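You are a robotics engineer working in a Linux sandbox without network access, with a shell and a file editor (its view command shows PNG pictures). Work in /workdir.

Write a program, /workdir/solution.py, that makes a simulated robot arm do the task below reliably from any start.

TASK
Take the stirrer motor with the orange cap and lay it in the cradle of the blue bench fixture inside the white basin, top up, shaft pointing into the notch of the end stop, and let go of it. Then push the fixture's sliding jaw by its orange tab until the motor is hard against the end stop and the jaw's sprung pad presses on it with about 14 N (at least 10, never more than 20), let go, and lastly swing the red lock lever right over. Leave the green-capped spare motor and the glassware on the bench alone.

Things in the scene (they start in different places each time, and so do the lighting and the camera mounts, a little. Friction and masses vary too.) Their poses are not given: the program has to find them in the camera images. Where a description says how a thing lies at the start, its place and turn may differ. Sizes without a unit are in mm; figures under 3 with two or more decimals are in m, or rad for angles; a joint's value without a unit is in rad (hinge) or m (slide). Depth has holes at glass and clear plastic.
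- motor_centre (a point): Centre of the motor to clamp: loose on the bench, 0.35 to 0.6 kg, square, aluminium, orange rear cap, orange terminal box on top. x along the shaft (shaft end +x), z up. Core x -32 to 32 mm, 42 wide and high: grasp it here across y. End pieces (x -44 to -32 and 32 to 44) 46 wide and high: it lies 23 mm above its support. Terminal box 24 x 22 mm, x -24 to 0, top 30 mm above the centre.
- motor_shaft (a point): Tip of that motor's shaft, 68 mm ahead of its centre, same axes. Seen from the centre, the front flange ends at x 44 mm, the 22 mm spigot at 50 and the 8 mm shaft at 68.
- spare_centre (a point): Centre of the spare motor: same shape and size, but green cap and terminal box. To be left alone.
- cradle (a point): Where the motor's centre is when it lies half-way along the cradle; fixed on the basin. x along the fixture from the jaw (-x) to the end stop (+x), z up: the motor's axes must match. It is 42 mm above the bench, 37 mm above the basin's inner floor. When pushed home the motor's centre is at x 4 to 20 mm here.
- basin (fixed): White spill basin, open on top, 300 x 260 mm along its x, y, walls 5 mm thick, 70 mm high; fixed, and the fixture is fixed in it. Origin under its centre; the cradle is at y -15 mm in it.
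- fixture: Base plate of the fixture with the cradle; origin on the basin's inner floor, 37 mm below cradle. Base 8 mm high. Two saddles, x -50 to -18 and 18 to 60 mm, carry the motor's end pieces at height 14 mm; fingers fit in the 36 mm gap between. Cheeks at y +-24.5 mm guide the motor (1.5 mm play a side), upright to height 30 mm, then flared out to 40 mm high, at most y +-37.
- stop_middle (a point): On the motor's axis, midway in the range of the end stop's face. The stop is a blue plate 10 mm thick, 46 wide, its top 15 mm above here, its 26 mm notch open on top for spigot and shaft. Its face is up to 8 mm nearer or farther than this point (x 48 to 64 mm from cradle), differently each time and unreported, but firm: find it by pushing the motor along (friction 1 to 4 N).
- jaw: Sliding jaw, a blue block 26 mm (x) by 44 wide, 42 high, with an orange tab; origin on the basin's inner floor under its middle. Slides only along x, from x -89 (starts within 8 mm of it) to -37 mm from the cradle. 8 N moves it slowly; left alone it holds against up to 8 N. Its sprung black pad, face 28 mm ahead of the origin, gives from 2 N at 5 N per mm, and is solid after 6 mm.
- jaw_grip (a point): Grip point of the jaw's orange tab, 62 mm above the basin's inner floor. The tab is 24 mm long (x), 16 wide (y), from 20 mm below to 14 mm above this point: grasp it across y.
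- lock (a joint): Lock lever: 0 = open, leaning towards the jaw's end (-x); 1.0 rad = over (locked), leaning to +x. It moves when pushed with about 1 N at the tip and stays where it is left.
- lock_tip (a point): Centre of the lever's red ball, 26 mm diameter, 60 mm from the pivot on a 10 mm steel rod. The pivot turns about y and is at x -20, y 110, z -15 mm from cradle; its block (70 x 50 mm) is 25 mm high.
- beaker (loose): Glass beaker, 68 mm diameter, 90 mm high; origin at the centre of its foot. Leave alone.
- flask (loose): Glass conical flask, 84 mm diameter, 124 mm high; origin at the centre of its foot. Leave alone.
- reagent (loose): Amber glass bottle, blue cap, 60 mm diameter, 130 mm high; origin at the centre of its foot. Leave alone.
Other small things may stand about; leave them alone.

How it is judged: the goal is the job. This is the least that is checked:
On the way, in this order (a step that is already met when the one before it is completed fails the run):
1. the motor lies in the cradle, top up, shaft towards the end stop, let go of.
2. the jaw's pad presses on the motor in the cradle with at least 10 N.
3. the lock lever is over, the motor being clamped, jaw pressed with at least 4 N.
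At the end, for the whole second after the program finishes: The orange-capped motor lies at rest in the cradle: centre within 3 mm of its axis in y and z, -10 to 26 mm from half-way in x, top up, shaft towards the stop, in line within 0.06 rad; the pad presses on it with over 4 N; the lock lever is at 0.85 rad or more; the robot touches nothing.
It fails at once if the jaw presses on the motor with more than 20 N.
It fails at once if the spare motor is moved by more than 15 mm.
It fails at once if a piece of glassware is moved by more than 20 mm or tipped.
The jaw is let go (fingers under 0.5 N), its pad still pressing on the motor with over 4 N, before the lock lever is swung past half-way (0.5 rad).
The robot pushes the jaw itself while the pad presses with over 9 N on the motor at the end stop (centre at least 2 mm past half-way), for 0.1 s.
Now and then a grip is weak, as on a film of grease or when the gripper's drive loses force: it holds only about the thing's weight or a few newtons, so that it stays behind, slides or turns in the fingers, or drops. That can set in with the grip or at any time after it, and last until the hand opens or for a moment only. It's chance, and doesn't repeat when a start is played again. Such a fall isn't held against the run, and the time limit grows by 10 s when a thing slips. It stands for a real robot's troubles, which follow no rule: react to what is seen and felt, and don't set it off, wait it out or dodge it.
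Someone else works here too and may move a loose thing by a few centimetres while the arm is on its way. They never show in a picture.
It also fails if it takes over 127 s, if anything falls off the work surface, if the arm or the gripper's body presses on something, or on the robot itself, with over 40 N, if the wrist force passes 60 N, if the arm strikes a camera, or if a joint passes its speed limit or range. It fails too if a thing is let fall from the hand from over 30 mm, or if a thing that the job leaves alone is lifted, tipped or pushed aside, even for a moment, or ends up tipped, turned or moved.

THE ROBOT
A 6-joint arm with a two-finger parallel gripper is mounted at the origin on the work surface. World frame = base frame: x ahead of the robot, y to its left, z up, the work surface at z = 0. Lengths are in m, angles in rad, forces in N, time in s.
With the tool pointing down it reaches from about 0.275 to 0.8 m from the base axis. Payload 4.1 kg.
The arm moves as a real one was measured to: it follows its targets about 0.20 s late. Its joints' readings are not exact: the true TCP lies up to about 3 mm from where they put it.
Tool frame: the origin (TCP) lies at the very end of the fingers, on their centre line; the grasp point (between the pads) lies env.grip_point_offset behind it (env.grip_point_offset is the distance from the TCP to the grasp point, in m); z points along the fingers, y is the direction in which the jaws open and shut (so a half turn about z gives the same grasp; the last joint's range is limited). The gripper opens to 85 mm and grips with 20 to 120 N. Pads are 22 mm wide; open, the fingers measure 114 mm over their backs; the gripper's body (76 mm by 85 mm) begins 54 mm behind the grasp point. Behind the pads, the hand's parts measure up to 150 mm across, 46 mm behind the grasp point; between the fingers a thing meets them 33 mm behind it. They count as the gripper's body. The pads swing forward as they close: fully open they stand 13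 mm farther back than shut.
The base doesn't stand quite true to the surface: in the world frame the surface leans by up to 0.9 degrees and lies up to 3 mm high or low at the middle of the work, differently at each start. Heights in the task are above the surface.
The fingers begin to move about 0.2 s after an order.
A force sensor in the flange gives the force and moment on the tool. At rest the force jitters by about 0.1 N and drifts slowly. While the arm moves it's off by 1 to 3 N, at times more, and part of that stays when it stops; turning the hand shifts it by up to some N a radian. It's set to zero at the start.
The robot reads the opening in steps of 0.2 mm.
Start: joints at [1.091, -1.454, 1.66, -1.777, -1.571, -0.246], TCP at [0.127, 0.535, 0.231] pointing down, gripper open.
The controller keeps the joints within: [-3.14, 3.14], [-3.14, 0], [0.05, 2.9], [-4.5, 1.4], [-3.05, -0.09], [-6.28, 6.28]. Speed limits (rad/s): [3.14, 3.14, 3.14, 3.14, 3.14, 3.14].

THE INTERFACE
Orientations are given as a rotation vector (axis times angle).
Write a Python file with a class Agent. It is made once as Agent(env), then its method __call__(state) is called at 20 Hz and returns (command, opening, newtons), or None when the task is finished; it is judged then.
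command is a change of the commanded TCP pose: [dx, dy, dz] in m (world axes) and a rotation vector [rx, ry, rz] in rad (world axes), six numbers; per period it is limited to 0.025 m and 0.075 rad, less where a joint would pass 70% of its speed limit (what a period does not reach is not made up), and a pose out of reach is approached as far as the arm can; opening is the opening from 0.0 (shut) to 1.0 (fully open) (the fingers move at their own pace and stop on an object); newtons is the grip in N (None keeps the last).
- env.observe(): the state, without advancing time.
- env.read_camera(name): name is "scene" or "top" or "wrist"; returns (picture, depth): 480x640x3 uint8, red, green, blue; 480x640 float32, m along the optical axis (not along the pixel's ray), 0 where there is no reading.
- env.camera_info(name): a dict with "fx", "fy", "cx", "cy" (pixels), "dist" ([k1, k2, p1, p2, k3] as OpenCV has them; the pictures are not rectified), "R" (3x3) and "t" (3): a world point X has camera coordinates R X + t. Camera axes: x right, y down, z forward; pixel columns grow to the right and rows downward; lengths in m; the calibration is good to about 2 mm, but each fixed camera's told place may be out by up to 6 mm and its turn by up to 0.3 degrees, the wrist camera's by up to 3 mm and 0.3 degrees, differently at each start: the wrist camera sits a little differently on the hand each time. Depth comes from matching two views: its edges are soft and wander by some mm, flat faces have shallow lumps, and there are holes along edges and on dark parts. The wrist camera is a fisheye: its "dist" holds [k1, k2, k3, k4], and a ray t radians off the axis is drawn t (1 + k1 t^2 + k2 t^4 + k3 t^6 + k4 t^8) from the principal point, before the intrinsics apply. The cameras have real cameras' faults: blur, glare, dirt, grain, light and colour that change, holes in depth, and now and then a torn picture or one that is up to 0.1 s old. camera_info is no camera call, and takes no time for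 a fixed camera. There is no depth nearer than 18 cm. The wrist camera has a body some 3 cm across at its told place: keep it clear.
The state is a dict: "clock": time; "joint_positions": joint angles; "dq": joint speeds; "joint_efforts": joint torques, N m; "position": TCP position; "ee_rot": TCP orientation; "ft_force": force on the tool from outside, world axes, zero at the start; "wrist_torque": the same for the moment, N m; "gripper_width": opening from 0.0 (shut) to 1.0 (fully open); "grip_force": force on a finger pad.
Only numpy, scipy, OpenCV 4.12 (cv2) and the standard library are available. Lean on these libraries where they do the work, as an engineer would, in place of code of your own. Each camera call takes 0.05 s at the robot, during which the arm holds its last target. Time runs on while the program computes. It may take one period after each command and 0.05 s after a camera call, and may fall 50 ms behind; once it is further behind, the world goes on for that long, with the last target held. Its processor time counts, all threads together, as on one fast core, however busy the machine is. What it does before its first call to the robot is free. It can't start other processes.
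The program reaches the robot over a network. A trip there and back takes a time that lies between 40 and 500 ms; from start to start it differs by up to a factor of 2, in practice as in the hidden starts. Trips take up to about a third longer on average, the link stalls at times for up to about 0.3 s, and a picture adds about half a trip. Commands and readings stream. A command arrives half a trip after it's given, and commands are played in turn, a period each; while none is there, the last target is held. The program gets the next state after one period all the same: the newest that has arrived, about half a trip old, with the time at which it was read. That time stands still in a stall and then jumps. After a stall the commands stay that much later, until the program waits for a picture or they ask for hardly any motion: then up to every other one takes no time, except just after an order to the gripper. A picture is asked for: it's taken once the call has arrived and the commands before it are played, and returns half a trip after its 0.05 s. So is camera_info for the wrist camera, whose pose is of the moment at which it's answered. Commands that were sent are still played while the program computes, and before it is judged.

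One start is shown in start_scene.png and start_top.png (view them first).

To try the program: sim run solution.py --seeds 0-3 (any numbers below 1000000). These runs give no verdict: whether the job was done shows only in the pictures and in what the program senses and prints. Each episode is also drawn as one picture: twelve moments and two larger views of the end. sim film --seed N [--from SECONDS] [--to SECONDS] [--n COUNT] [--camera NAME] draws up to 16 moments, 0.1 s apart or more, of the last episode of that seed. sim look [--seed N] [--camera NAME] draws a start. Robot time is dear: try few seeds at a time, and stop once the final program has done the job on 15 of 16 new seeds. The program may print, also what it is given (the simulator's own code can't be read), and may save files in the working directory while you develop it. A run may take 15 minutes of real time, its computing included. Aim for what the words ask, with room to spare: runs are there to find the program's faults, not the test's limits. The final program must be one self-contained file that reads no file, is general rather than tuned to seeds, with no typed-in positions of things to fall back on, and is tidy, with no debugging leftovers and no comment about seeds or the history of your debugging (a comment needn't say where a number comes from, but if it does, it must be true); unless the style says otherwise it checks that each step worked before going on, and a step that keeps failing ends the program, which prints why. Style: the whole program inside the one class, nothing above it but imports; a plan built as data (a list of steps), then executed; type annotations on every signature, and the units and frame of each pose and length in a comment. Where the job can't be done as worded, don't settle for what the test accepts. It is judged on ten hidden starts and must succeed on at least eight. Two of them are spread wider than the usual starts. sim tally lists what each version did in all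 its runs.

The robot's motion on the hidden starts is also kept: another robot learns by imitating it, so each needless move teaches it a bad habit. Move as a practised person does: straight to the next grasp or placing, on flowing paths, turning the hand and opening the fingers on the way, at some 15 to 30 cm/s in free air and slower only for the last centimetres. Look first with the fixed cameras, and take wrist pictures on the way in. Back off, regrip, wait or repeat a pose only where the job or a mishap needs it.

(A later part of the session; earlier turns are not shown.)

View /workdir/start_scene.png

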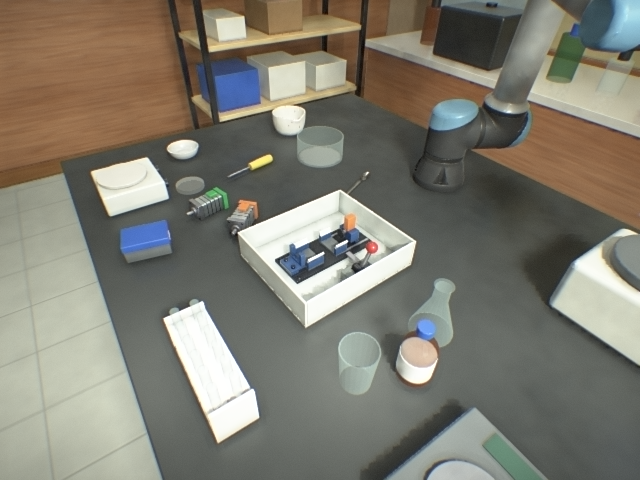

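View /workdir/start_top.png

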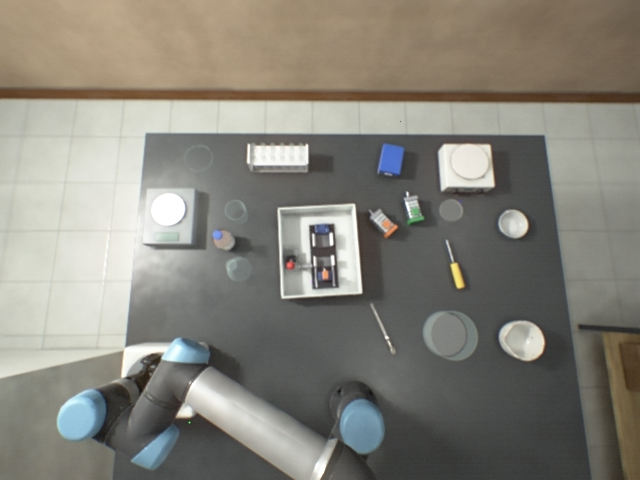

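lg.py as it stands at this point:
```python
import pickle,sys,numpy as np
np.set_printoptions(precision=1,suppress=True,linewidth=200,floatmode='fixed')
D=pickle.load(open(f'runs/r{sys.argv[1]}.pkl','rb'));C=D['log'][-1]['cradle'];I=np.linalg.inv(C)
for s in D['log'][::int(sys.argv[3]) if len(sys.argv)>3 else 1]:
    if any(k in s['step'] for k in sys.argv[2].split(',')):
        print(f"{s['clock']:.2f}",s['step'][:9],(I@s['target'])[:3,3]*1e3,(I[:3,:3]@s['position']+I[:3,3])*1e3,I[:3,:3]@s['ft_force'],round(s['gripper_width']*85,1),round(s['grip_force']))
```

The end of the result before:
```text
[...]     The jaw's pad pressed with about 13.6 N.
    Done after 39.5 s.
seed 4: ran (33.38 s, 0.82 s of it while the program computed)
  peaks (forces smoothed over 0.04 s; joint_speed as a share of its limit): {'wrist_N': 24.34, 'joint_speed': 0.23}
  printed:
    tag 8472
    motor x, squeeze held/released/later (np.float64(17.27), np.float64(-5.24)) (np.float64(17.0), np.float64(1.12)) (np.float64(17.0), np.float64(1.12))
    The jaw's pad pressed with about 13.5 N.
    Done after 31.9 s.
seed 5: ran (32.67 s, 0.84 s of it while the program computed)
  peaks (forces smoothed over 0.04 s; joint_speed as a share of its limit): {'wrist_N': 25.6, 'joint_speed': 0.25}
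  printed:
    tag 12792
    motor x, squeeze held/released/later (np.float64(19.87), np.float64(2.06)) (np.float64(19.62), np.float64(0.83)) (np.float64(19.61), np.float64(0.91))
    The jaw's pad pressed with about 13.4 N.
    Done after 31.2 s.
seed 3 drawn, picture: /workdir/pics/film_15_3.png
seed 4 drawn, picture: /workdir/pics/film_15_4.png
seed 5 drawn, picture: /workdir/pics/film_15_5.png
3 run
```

```bash
cd /workdir; python3 sm.py 13141,8472,12792; python3 lg.py 8472 push,swing 4;  python3 lg.py 13141 grasp\ mot 4
```

```text
== 13141 grasp (-0.011, 0.0225, 0.022, 0.032) held [11.5  0.9 20.7] end 38.8167
  0.9 find basi B 0.76/45 [ 1.6 -6.3  0.2 -0.1 -0.0 -0.3]
  6.5 approach  M 0.49/51 [  59.2 -151.9  -18.7   -0.1   -0.0    7.9] | B 0.57/33 [-1.2 -1.2  2.2 -0.0 -0.0 -0.0]
  16.1 lay motor M 0.62/66 [-1.8 -2.0 74.7 -0.0  0.0 -0.0] | B 0.91/101 [ 0.0  0.0  0.0  0.0 -0.0  0.0]
  21.3 grasp tab M 0.81/129 [-0.8  1.2 -0.5  0.0  0.1 -0.4] | T 0.80/26 [-83.2  -0.5  -0.0   0.0  -0.0  -0.0]
  28.9 push jaw  M 0.78/123 [14.0  1.0 -0.0 -0.0  0.0 -0.1] | T 0.80/25 [-56.0  -0.8  -0.0   0.0   0.0  -0.0]
  30.4 push jaw  M 0.79/124 [13.7  1.0 -0.0 -0.0  0.0 -0.1] | T 0.65/33 [-57.3  -0.8  -0.0   0.0   0.0  -0.0]
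  33.3 push jaw  M 0.79/126 [13.7  1.0 -0.0 -0.0  0.0 -0.1] | T 0.66/33 [-57.3  -0.7  -0.0   0.0   0.0  -0.0]
  39.5 swing lev 
  touch at [-1.2 -0.4  0.3] peak [-2.8 -3.3 12.2]
  push 12.1s travel 25.0 slide 9.5 late 13.1 first [0.2 0.2 0.4] max [-23.8  -1.4  10.8]
  final lean 0.52 motor [14.4  0.1 -1.7 -0.0  0.2  0.2] 0.66 squeeze 0.7 mm 0.80
== 8472 grasp (0.0, -0.012, 0.042, 0.057) held [ -0.1   0.2 -11.1] end 31.5
  0.6 find basi B 0.72/41 [ 1.3 -2.7 -6.4 -0.0 -0.0 -0.8]
  6.2 approach  M 0.69/78 [  97.7 -454.6  -18.1   -0.0   -0.0  -15.3]
  11.1 lay motor M 0.57/72 [ 0.1 -3.0 73.2 -0.0  0.1 -0.8] | B 0.86/91 [ 0.0  0.0 -0.0  0.0  0.0 -0.0]
  15.5 grasp tab M 0.81/129 [-0.9  1.1 -0.5  0.0  0.1  0.0] | T 0.72/23 [-81.5  -0.6  -0.0   0.0  -0.0   0.0]
  22.3 push jaw  M 0.78/123 [17.3  0.9 -0.0 -0.0  0.0 -0.0] | T 0.30/2 [-60.0   0.1   0.0  -0.0  -0.0   0.0]
  23.6 push jaw  M 0.77/121 [17.0  1.0 -0.0 -0.0  0.0  0.2] | T 0.67/34 [-53.9  -0.9  -0.0   0.0   0.0  -0.0]
  26.3 push jaw  M 0.78/122 [17.0  0.9 -0.0 -0.0  0.0  0.2] | T 0.69/36 [-53.9  -0.9  -0.0   0.0   0.0  -0.0]
  31.9 swing lev 
  touch at [-1.2 -0.0  0.5] peak [-3.8 -1.5 16.9]
  push 10.9s travel 25.3 slide 10.3 late 13.3 first [ 0.1  0.2 -0.1] max [-23.3  -3.5   9.5]
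  final lean 0.52 motor [17.9 -0.1 -1.9 -0.0  0.2  0.1] 0.70 squeeze 0.6 mm 0.80
== 12792 grasp (0.0, -0.012, 0.042, 0.057) held [ -1.0   0.7 -10.0] end 30.8167
  0.8 find basi B 0.81/49 [-2.4 -1.0 -0.6 -0.0 -0.0 -0.8]
  6.0 approach  M 0.67/74 [  45.7 -259.3  -17.3   -0.0   -0.0  -19.4]
  10.3 lay motor M 0.53/61 [-4.4 -1.7 73.3 -0.0  0.0 -0.8] | B 0.84/89 [0.0 0.0 0.0 0.0 0.0 0.0]
  14.8 grasp tab M 0.79/124 [ 0.0  0.6  0.2  0.0 -0.0 -0.1] | T 0.72/22 [-82.4  -0.6  -0.0   0.0  -0.0   0.0]
  22.2 push jaw  M 0.77/121 [19.9  0.6  0.0 -0.0  0.0 -0.2] | T 0.75/23 [-50.1  -0.7  -0.0   0.0  -0.0  -0.0]
  23.5 push jaw  M 0.76/120 [19.6  0.6  0.0 -0.0  0.0 -0.2] | T 0.53/24 [-51.6  -0.7  -0.0   0.0   0.0  -0.0]
  26.2 push jaw  M 0.76/120 [19.6  0.6  0.0 -0.0  0.0 -0.1] | T 0.54/24 [-51.5  -0.8  -0.0   0.0   0.0  -0.0]
  31.2 swing lev 
  touch at [-1.2  0.0  0.2] peak [-5.0  0.4 16.8]
  push 11.4s travel 30.1 slide 9.3 late 12.6 first [ 0.1 -0.3  0.2] max [-23.1  -1.4  11.8]
  final lean 0.54 motor [20.1 -0.3 -0.6 -0.0  0.2  0.1] 0.72 squeeze 1.0 mm 0.83
15.67 push jaw [-81.8   0.1  13.0] [-84.8  -0.1  13.2] [0.5 3.9 3.2] 14.9 62
15.80 push jaw [-78.6   0.1  13.1] [-84.8  -0.1  13.2] [0.3 3.9 3.2] 14.9 62
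15.98 push jaw [-75.7   0.1  13.1] [-84.5  -0.1  13.2] [-8.1  1.3  9.5] 15.1 63
16.24 push jaw [-74.4   0.0  13.2] [-81.2  -0.2  13.2] [-9.7  0.9  9.1] 15.1 63
16.47 push jaw [-73.8  -0.0  13.3] [-77.8  -0.2  13.2] [-9.2  0.9  9.2] 15.1 63
16.62 push jaw [-72.6  -0.1  13.4] [-76.1  -0.2  13.2] [-9.7  1.2  8.9] 15.1 63
16.87 push jaw [-71.2  -0.2  13.5] [-74.7  -0.3  13.2] [-9.8  2.0  7.3] 15.1 63
17.05 push jaw [-70.4  -0.2  13.5] [-73.9  -0.3  13.3] [-10.0   2.6   6.7] 15.1 63
17.24 push jaw [-69.1  -0.2  13.6] [-72.6  -0.3  13.3] [-9.7  2.8  5.8] 14.9 63
17.46 push jaw [-68.1  -0.3  13.7] [-71.6  -0.3  13.3] [-9.9  3.3  4.9] 14.9 62
17.66 push jaw [-67.1  -0.3  13.7] [-70.6  -0.3  13.3] [-9.6  4.1  4.2] 14.9 62
17.86 push jaw [-66.0  -0.3  13.7] [-69.5  -0.4  13.3] [-9.9  4.2  3.7] 14.9 62
18.07 push jaw [-65.0  -0.3  13.8] [-68.5  -0.4  13.3] [-9.8  4.4  3.2] 14.9 62
18.27 push jaw [-64.0  -0.4  13.8] [-67.5  -0.4  13.3] [-9.6  4.1  2.5] 14.9 62
18.43 push jaw [-63.3  -0.4  13.8] [-66.8  -0.4  13.4] [-9.6  4.4  2.2] 14.9 62
18.62 push jaw [-62.4  -0.4  13.8] [-65.9  -0.4  13.4] [-9.7  4.5  1.9] 14.9 62
18.82 push jaw [-61.4  -0.4  13.9] [-64.9  -0.4  13.4] [-9.9  4.9  1.5] 14.9 62
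19.05 push jaw [-60.4  -0.5  13.9] [-63.9  -0.4  13.4] [-9.7  4.8  1.6] 14.9 62
19.26 push jaw [-59.4  -0.5  13.9] [-62.9  -0.5  13.4] [-9.9  5.2  1.1] 14.9 62
19.46 push jaw [-58.4  -0.5  13.9] [-61.9  -0.5  13.4] [-10.2   5.7   1.0] 14.9 62
19.65 push jaw [-57.5  -0.5  13.9] [-61.0  -0.5  13.4] [-9.9  5.9  1.1] 14.9 62
19.86 push jaw [-56.5  -0.5  13.9] [-60.0  -0.5  13.4] [-10.1   5.8   1.1] 14.9 62
20.06 push jaw [-55.6  -0.5  13.9] [-59.1  -0.5  13.4] [-9.9  5.5  0.7] 14.9 62
20.27 push jaw [-55.1  -0.5  14.0] [-58.2  -0.5  13.4] [-12.9   5.1   3.2] 14.9 62
20.43 push jaw [-55.0  -0.5  14.0] [-57.6  -0.5  13.4] [-15.9   4.7   5.0] 14.9 62
20.66 push jaw [-54.9  -0.5  14.0] [-56.9  -0.5  13.4] [-19.2   3.7   7.2] 14.9 62
20.86 push jaw [-54.7  -0.5  14.0] [-56.7  -0.5  13.4] [-20.1   3.7   7.7] 14.9 63
21.02 push jaw [-54.6  -0.5  14.0] [-56.6  -0.5  13.4] [-21.1   3.4   7.8] 14.9 63
21.26 push jaw [-54.5  -0.5  14.0] [-56.5  -0.5  13.4] [-21.5   3.4   8.2] 14.9 63
21.43 push jaw [-54.4  -0.5  14.0] [-56.4  -0.5  13.4] [-21.9   3.3   8.4] 14.9 63
21.67 push jaw [-54.4  -0.5  14.0] [-56.3  -0.5  13.4] [-22.5   3.1   9.0] 15.1 63
21.84 push jaw [-54.4  -0.5  14.0] [-56.2  -0.5  13.4] [-22.7   3.2   9.3] 15.1 63
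22.57 push jaw [-54.4  -0.5  14.0] [-56.2  -0.5  13.4] [-22.8   3.1   9.2] 15.1 63
22.73 push jaw [-54.4  -0.5  14.0] [-56.2  -0.5  13.4] [-22.7   3.0   9.4] 15.1 63
22.98 push jaw [-54.4  -0.5  14.0] [-54.5  -0.5  14.0] [0.1 6.8 0.1] 35.7 0
23.18 push jaw [-54.4  -0.5  14.0] [-54.5  -0.5  14.0] [0.1 6.8 0.0] 36.0 0
23.86 push jaw [-54.4  -0.5  14.0] [-54.4  -0.5  14.0] [-0.1  6.9  0.2] 36.0 0
24.09 push jaw [-54.4  -0.5  14.0] [-54.5  -0.5  14.0] [-0.4  6.9  0.3] 36.0 0
24.28 push jaw [-54.4  -0.5  14.0] [-54.5  -0.5  14.0] [-0.1  6.9  0.0] 36.0 0
24.47 push jaw [-54.4  -0.5  14.0] [-54.4  -0.5  14.0] [0.1 6.9 0.2] 36.0 0
24.63 push jaw [-54.4  -0.5  14.0] [-54.5  -0.5  14.0] [-0.3  6.8 -0.0] 36.0 0
24.81 push jaw [-54.4  -0.5  14.0] [-54.5  -0.5  14.0] [-0.0  7.0  0.3] 36.0 0
25.07 push jaw [-54.4  -0.5  14.0] [-54.4  -0.5  14.0] [0.1 6.8 0.2] 36.0 0
25.26 push jaw [-54.4  -0.5  14.0] [-54.5  -0.5  14.0] [-0.3  6.9  0.1] 36.0 0
25.48 push jaw [-54.4  -0.5  14.0] [-54.5  -0.5  14.0] [0.1 6.9 0.2] 36.0 0
25.66 push jaw [-54.4  -0.5  14.0] [-54.5  -0.5  14.0] [-0.3  6.9  0.2] 36.0 0
25.89 swing lev [-54.4  -0.5  14.7] [-54.4  -0.5  14.0] [0.0 6.9 0.2] 36.0 0
26.61 swing lev [-54.4  -0.5  33.5] [-54.4  -0.5  14.0] [0.1 7.0 0.1] 36.0 0
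26.77 swing lev [-55.6   3.5  51.4] [-54.5  -0.5  14.1] [-0.1  7.0 -0.0] 36.0 0
27.01 swing lev [-65.3  36.6  45.5] [-54.5  -0.6  24.2] [ 0.0  7.5 -1.0] 36.0 0
27.19 swing lev [-79.2  84.2  35.9] [-54.6   0.5  41.1] [0.1 7.2 0.2] 36.0 0
27.38 swing lev [-84.5 108.8  30.9] [-58.7  15.3  47.8] [0.7 5.8 0.4] 35.5 0
27.62 swing lev [-73.5 110.2  30.7] [-71.8  61.1  40.5] [-0.1  5.7 -0.2] 6.1 0
27.79 swing lev [-61.8 110.2  30.7] [-81.0  92.6  34.2] [ 0.2  7.6 -0.2] 6.1 0
27.97 swing lev [-50.0 110.2  30.7] [-82.1 106.0  31.5] [-0.5  7.1  0.2] 6.1 0
28.22 swing lev [-38.3 110.2  30.7] [-70.9 109.8  30.7] [-3.0  6.9  1.1] 6.1 2
28.42 swing lev [-26.5 110.2  30.7] [-59.6 110.2  30.8] [-2.7  6.2  3.4] 6.1 1
28.61 swing lev [-16.6 110.2  30.7] [-48.3 110.2  30.8] [-2.5  6.7  2.0] 6.1 1
28.82 swing lev [-16.2 110.2  30.7] [-36.0 110.2  30.7] [-1.3  6.9  0.9] 6.1 1
29.01 swing lev [-16.2 110.2  30.7] [-24.9 110.2  30.7] [-1.1  7.1  0.0] 6.1 1
29.13 swing lev [-16.2 110.2  30.7] [-19.7 110.1  30.4] [-1.4  7.1 -1.4] 6.1 1
29.40 swing lev [-14.2 110.2  30.7] [-16.7 110.1  30.4] [-1.6  6.7 -1.8] 6.1 1
29.59 swing lev [-14.0 110.2  30.7] [-16.5 110.1  30.4] [-1.7  6.5 -1.8] 6.1 1
29.82 swing lev [-13.2 110.2  30.7] [-15.7 110.1  30.4] [-1.6  6.7 -1.7] 6.1 1
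30.00 swing lev [-12.2 110.2  30.7] [-14.7 110.1  30.4] [-1.5  6.5 -1.8] 6.1 1
30.13 swing lev [-11.9 110.2  30.7] [-14.4 110.1  30.4] [-2.1  6.8 -1.7] 6.1 1
30.42 swing lev [-13.4 110.2  30.7] [-13.4 110.1  30.3] [-5.0  6.6 -1.2] 6.1 3
30.61 swing lev [-21.7 110.2  44.5] [-13.1 110.2  30.2] [-10.1   5.8   1.0] 6.1 5
30.79 swing lev [-35.0 110.2  66.8] [-13.0 110.3  30.2] [-11.1   5.3   1.9] 6.1 6
31.01 swing lev [-43.4 110.2  80.7] [-15.6 110.1  34.5] [ 0.4  6.8 -1.4] 6.1 0
31.22 swing lev [-43.4 110.2  80.7] [-25.1 110.2  50.3] [ 1.0  6.8 -0.2] 6.1 0
31.41 swing lev [-43.4 110.2  80.7] [-36.5 110.3  69.6] [0.1 6.9 0.2] 6.1 0
6.74 grasp mot [  62.6 -169.5   40.4] [  72.8 -181.1   43.4] [ 0.4 -2.0  0.2] 57.0 0
7.01 grasp mot [  48.9 -154.0   27.9] [  72.8 -181.1   43.4] [ 0.4 -2.0  0.1] 57.0 0
7.20 grasp mot [  48.3 -153.4    8.6] [  72.8 -181.0   43.4] [ 0.6 -2.1  0.4] 57.0 0
7.38 grasp mot [  48.3 -153.4    7.8] [  68.4 -176.1   42.1] [ 0.7 -3.1  0.1] 46.2 0
7.58 grasp mot [  48.3 -153.4    7.8] [  55.5 -161.2   34.8] [ 0.4 -2.6  0.2] 32.0 0
7.81 grasp mot [  48.3 -153.4    7.8] [  49.2 -154.4   15.6] [ 0.0 -3.1 -0.3] 32.0 0
7.99 grasp mot [  48.3 -153.4    7.8] [  48.4 -153.5    9.2] [ 0.2 -2.2 -0.1] 32.0 0
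8.20 grasp mot [  48.3 -153.4    6.6] [  48.3 -153.4    8.0] [ 0.4 -2.5 -0.0] 32.0 0
8.41 grasp mot [  48.3 -153.4    6.4] [  48.3 -153.4    7.8] [ 0.5 -2.7 -0.0] 32.0 0
8.61 grasp mot [  48.3 -153.4    6.3] [  48.3 -153.4    7.7] [ 0.5 -2.6 -0.2] 32.0 0
8.78 grasp mot [  48.3 -153.4    5.6] [  48.3 -153.4    7.0] [ 0.2 -2.0 -0.0] 32.0 0
8.97 grasp mot [  48.3 -153.4    5.1] [  48.3 -153.4    6.5] [ 0.2 -2.2  0.2] 32.0 0
9.17 grasp mot [  48.3 -153.4    5.0] [  48.3 -153.4    6.4] [ 0.3 -2.1  0.0] 32.0 0
9.38 grasp mot [  48.3 -153.4    4.6] [  48.3 -153.4    6.0] [ 0.2 -2.1 -0.1] 32.0 0
9.57 grasp mot [  48.3 -153.4    3.9] [  48.3 -153.4    5.3] [ 0.3 -2.2  0.2] 32.0 0
9.75 grasp mot [  48.3 -153.4    3.7] [  48.3 -153.4    5.1] [ 0.5 -2.3  0.3] 32.0 0
9.97 grasp mot [  48.3 -153.4    3.3] [  48.3 -153.4    4.7] [ 0.2 -2.1  0.1] 32.0 0
10.08 grasp mot [  48.3 -153.4    3.0] [  48.3 -153.4    4.4] [ 0.2 -2.2 -0.0] 32.0 0
10.36 grasp mot [  48.3 -153.4    2.4] [  48.3 -153.4    3.8] [ 0.3 -2.6  0.2] 32.0 0
10.59 grasp mot [  48.3 -153.4    2.1] [  48.3 -153.4    3.5] [ 0.1 -2.1  0.1] 32.0 0
10.81 grasp mot [  48.3 -153.4    1.8] [  48.3 -153.4    3.2] [ 0.1 -2.3  0.1] 32.0 0
10.97 grasp mot [  48.3 -153.4    1.3] [  48.3 -153.4    2.7] [ 0.3 -2.3  0.0] 32.0 0
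11.10 grasp mot [  48.3 -153.4    1.1] [  48.3 -153.4    2.5] [ 0.4 -2.3  0.2] 32.0 0
11.37 grasp mot [  48.3 -153.4    0.5] [  48.3 -153.4    1.9] [ 0.3 -2.1  0.2] 32.0 0
11.58 grasp mot [  48.3 -153.4    0.1] [  48.3 -153.4    1.5] [-0.1 -2.1 -0.1] 32.0 0
11.78 grasp mot [  48.3 -153.4   -0.2] [  48.3 -153.4    1.2] [ 0.2 -2.3 -0.0] 32.0 0
12.01 grasp mot [  48.3 -153.4   -0.8] [  48.3 -153.4    0.6] [ 0.3 -2.3 -0.2] 32.0 0
12.21 grasp mot [  48.3 -153.4   -1.1] [  48.3 -153.4    0.3] [-1.3 -1.4  3.1] 32.0 2
12.40 grasp mot [  48.3 -153.4    0.9] [  48.4 -153.4    0.2] [-1.6 -1.5  6.3] 32.0 3
12.57 grasp mot [  48.3 -153.4    1.8] [  48.6 -153.5    0.1] [-2.4 -1.0 10.6] 32.0 5
12.77 grasp mot [  48.3 -153.4    1.8] [  48.7 -153.6    0.2] [-0.6 -1.8  7.8] 32.0 4
12.97 grasp mot [  48.3 -153.4    1.8] [  48.4 -153.4    0.4] [ 0.4 -2.1 -0.5] 32.0 0
13.12 grasp mot [  48.3 -153.4    1.8] [  48.3 -153.4    1.2] [-0.0 -2.4 -0.3] 32.0 0
```

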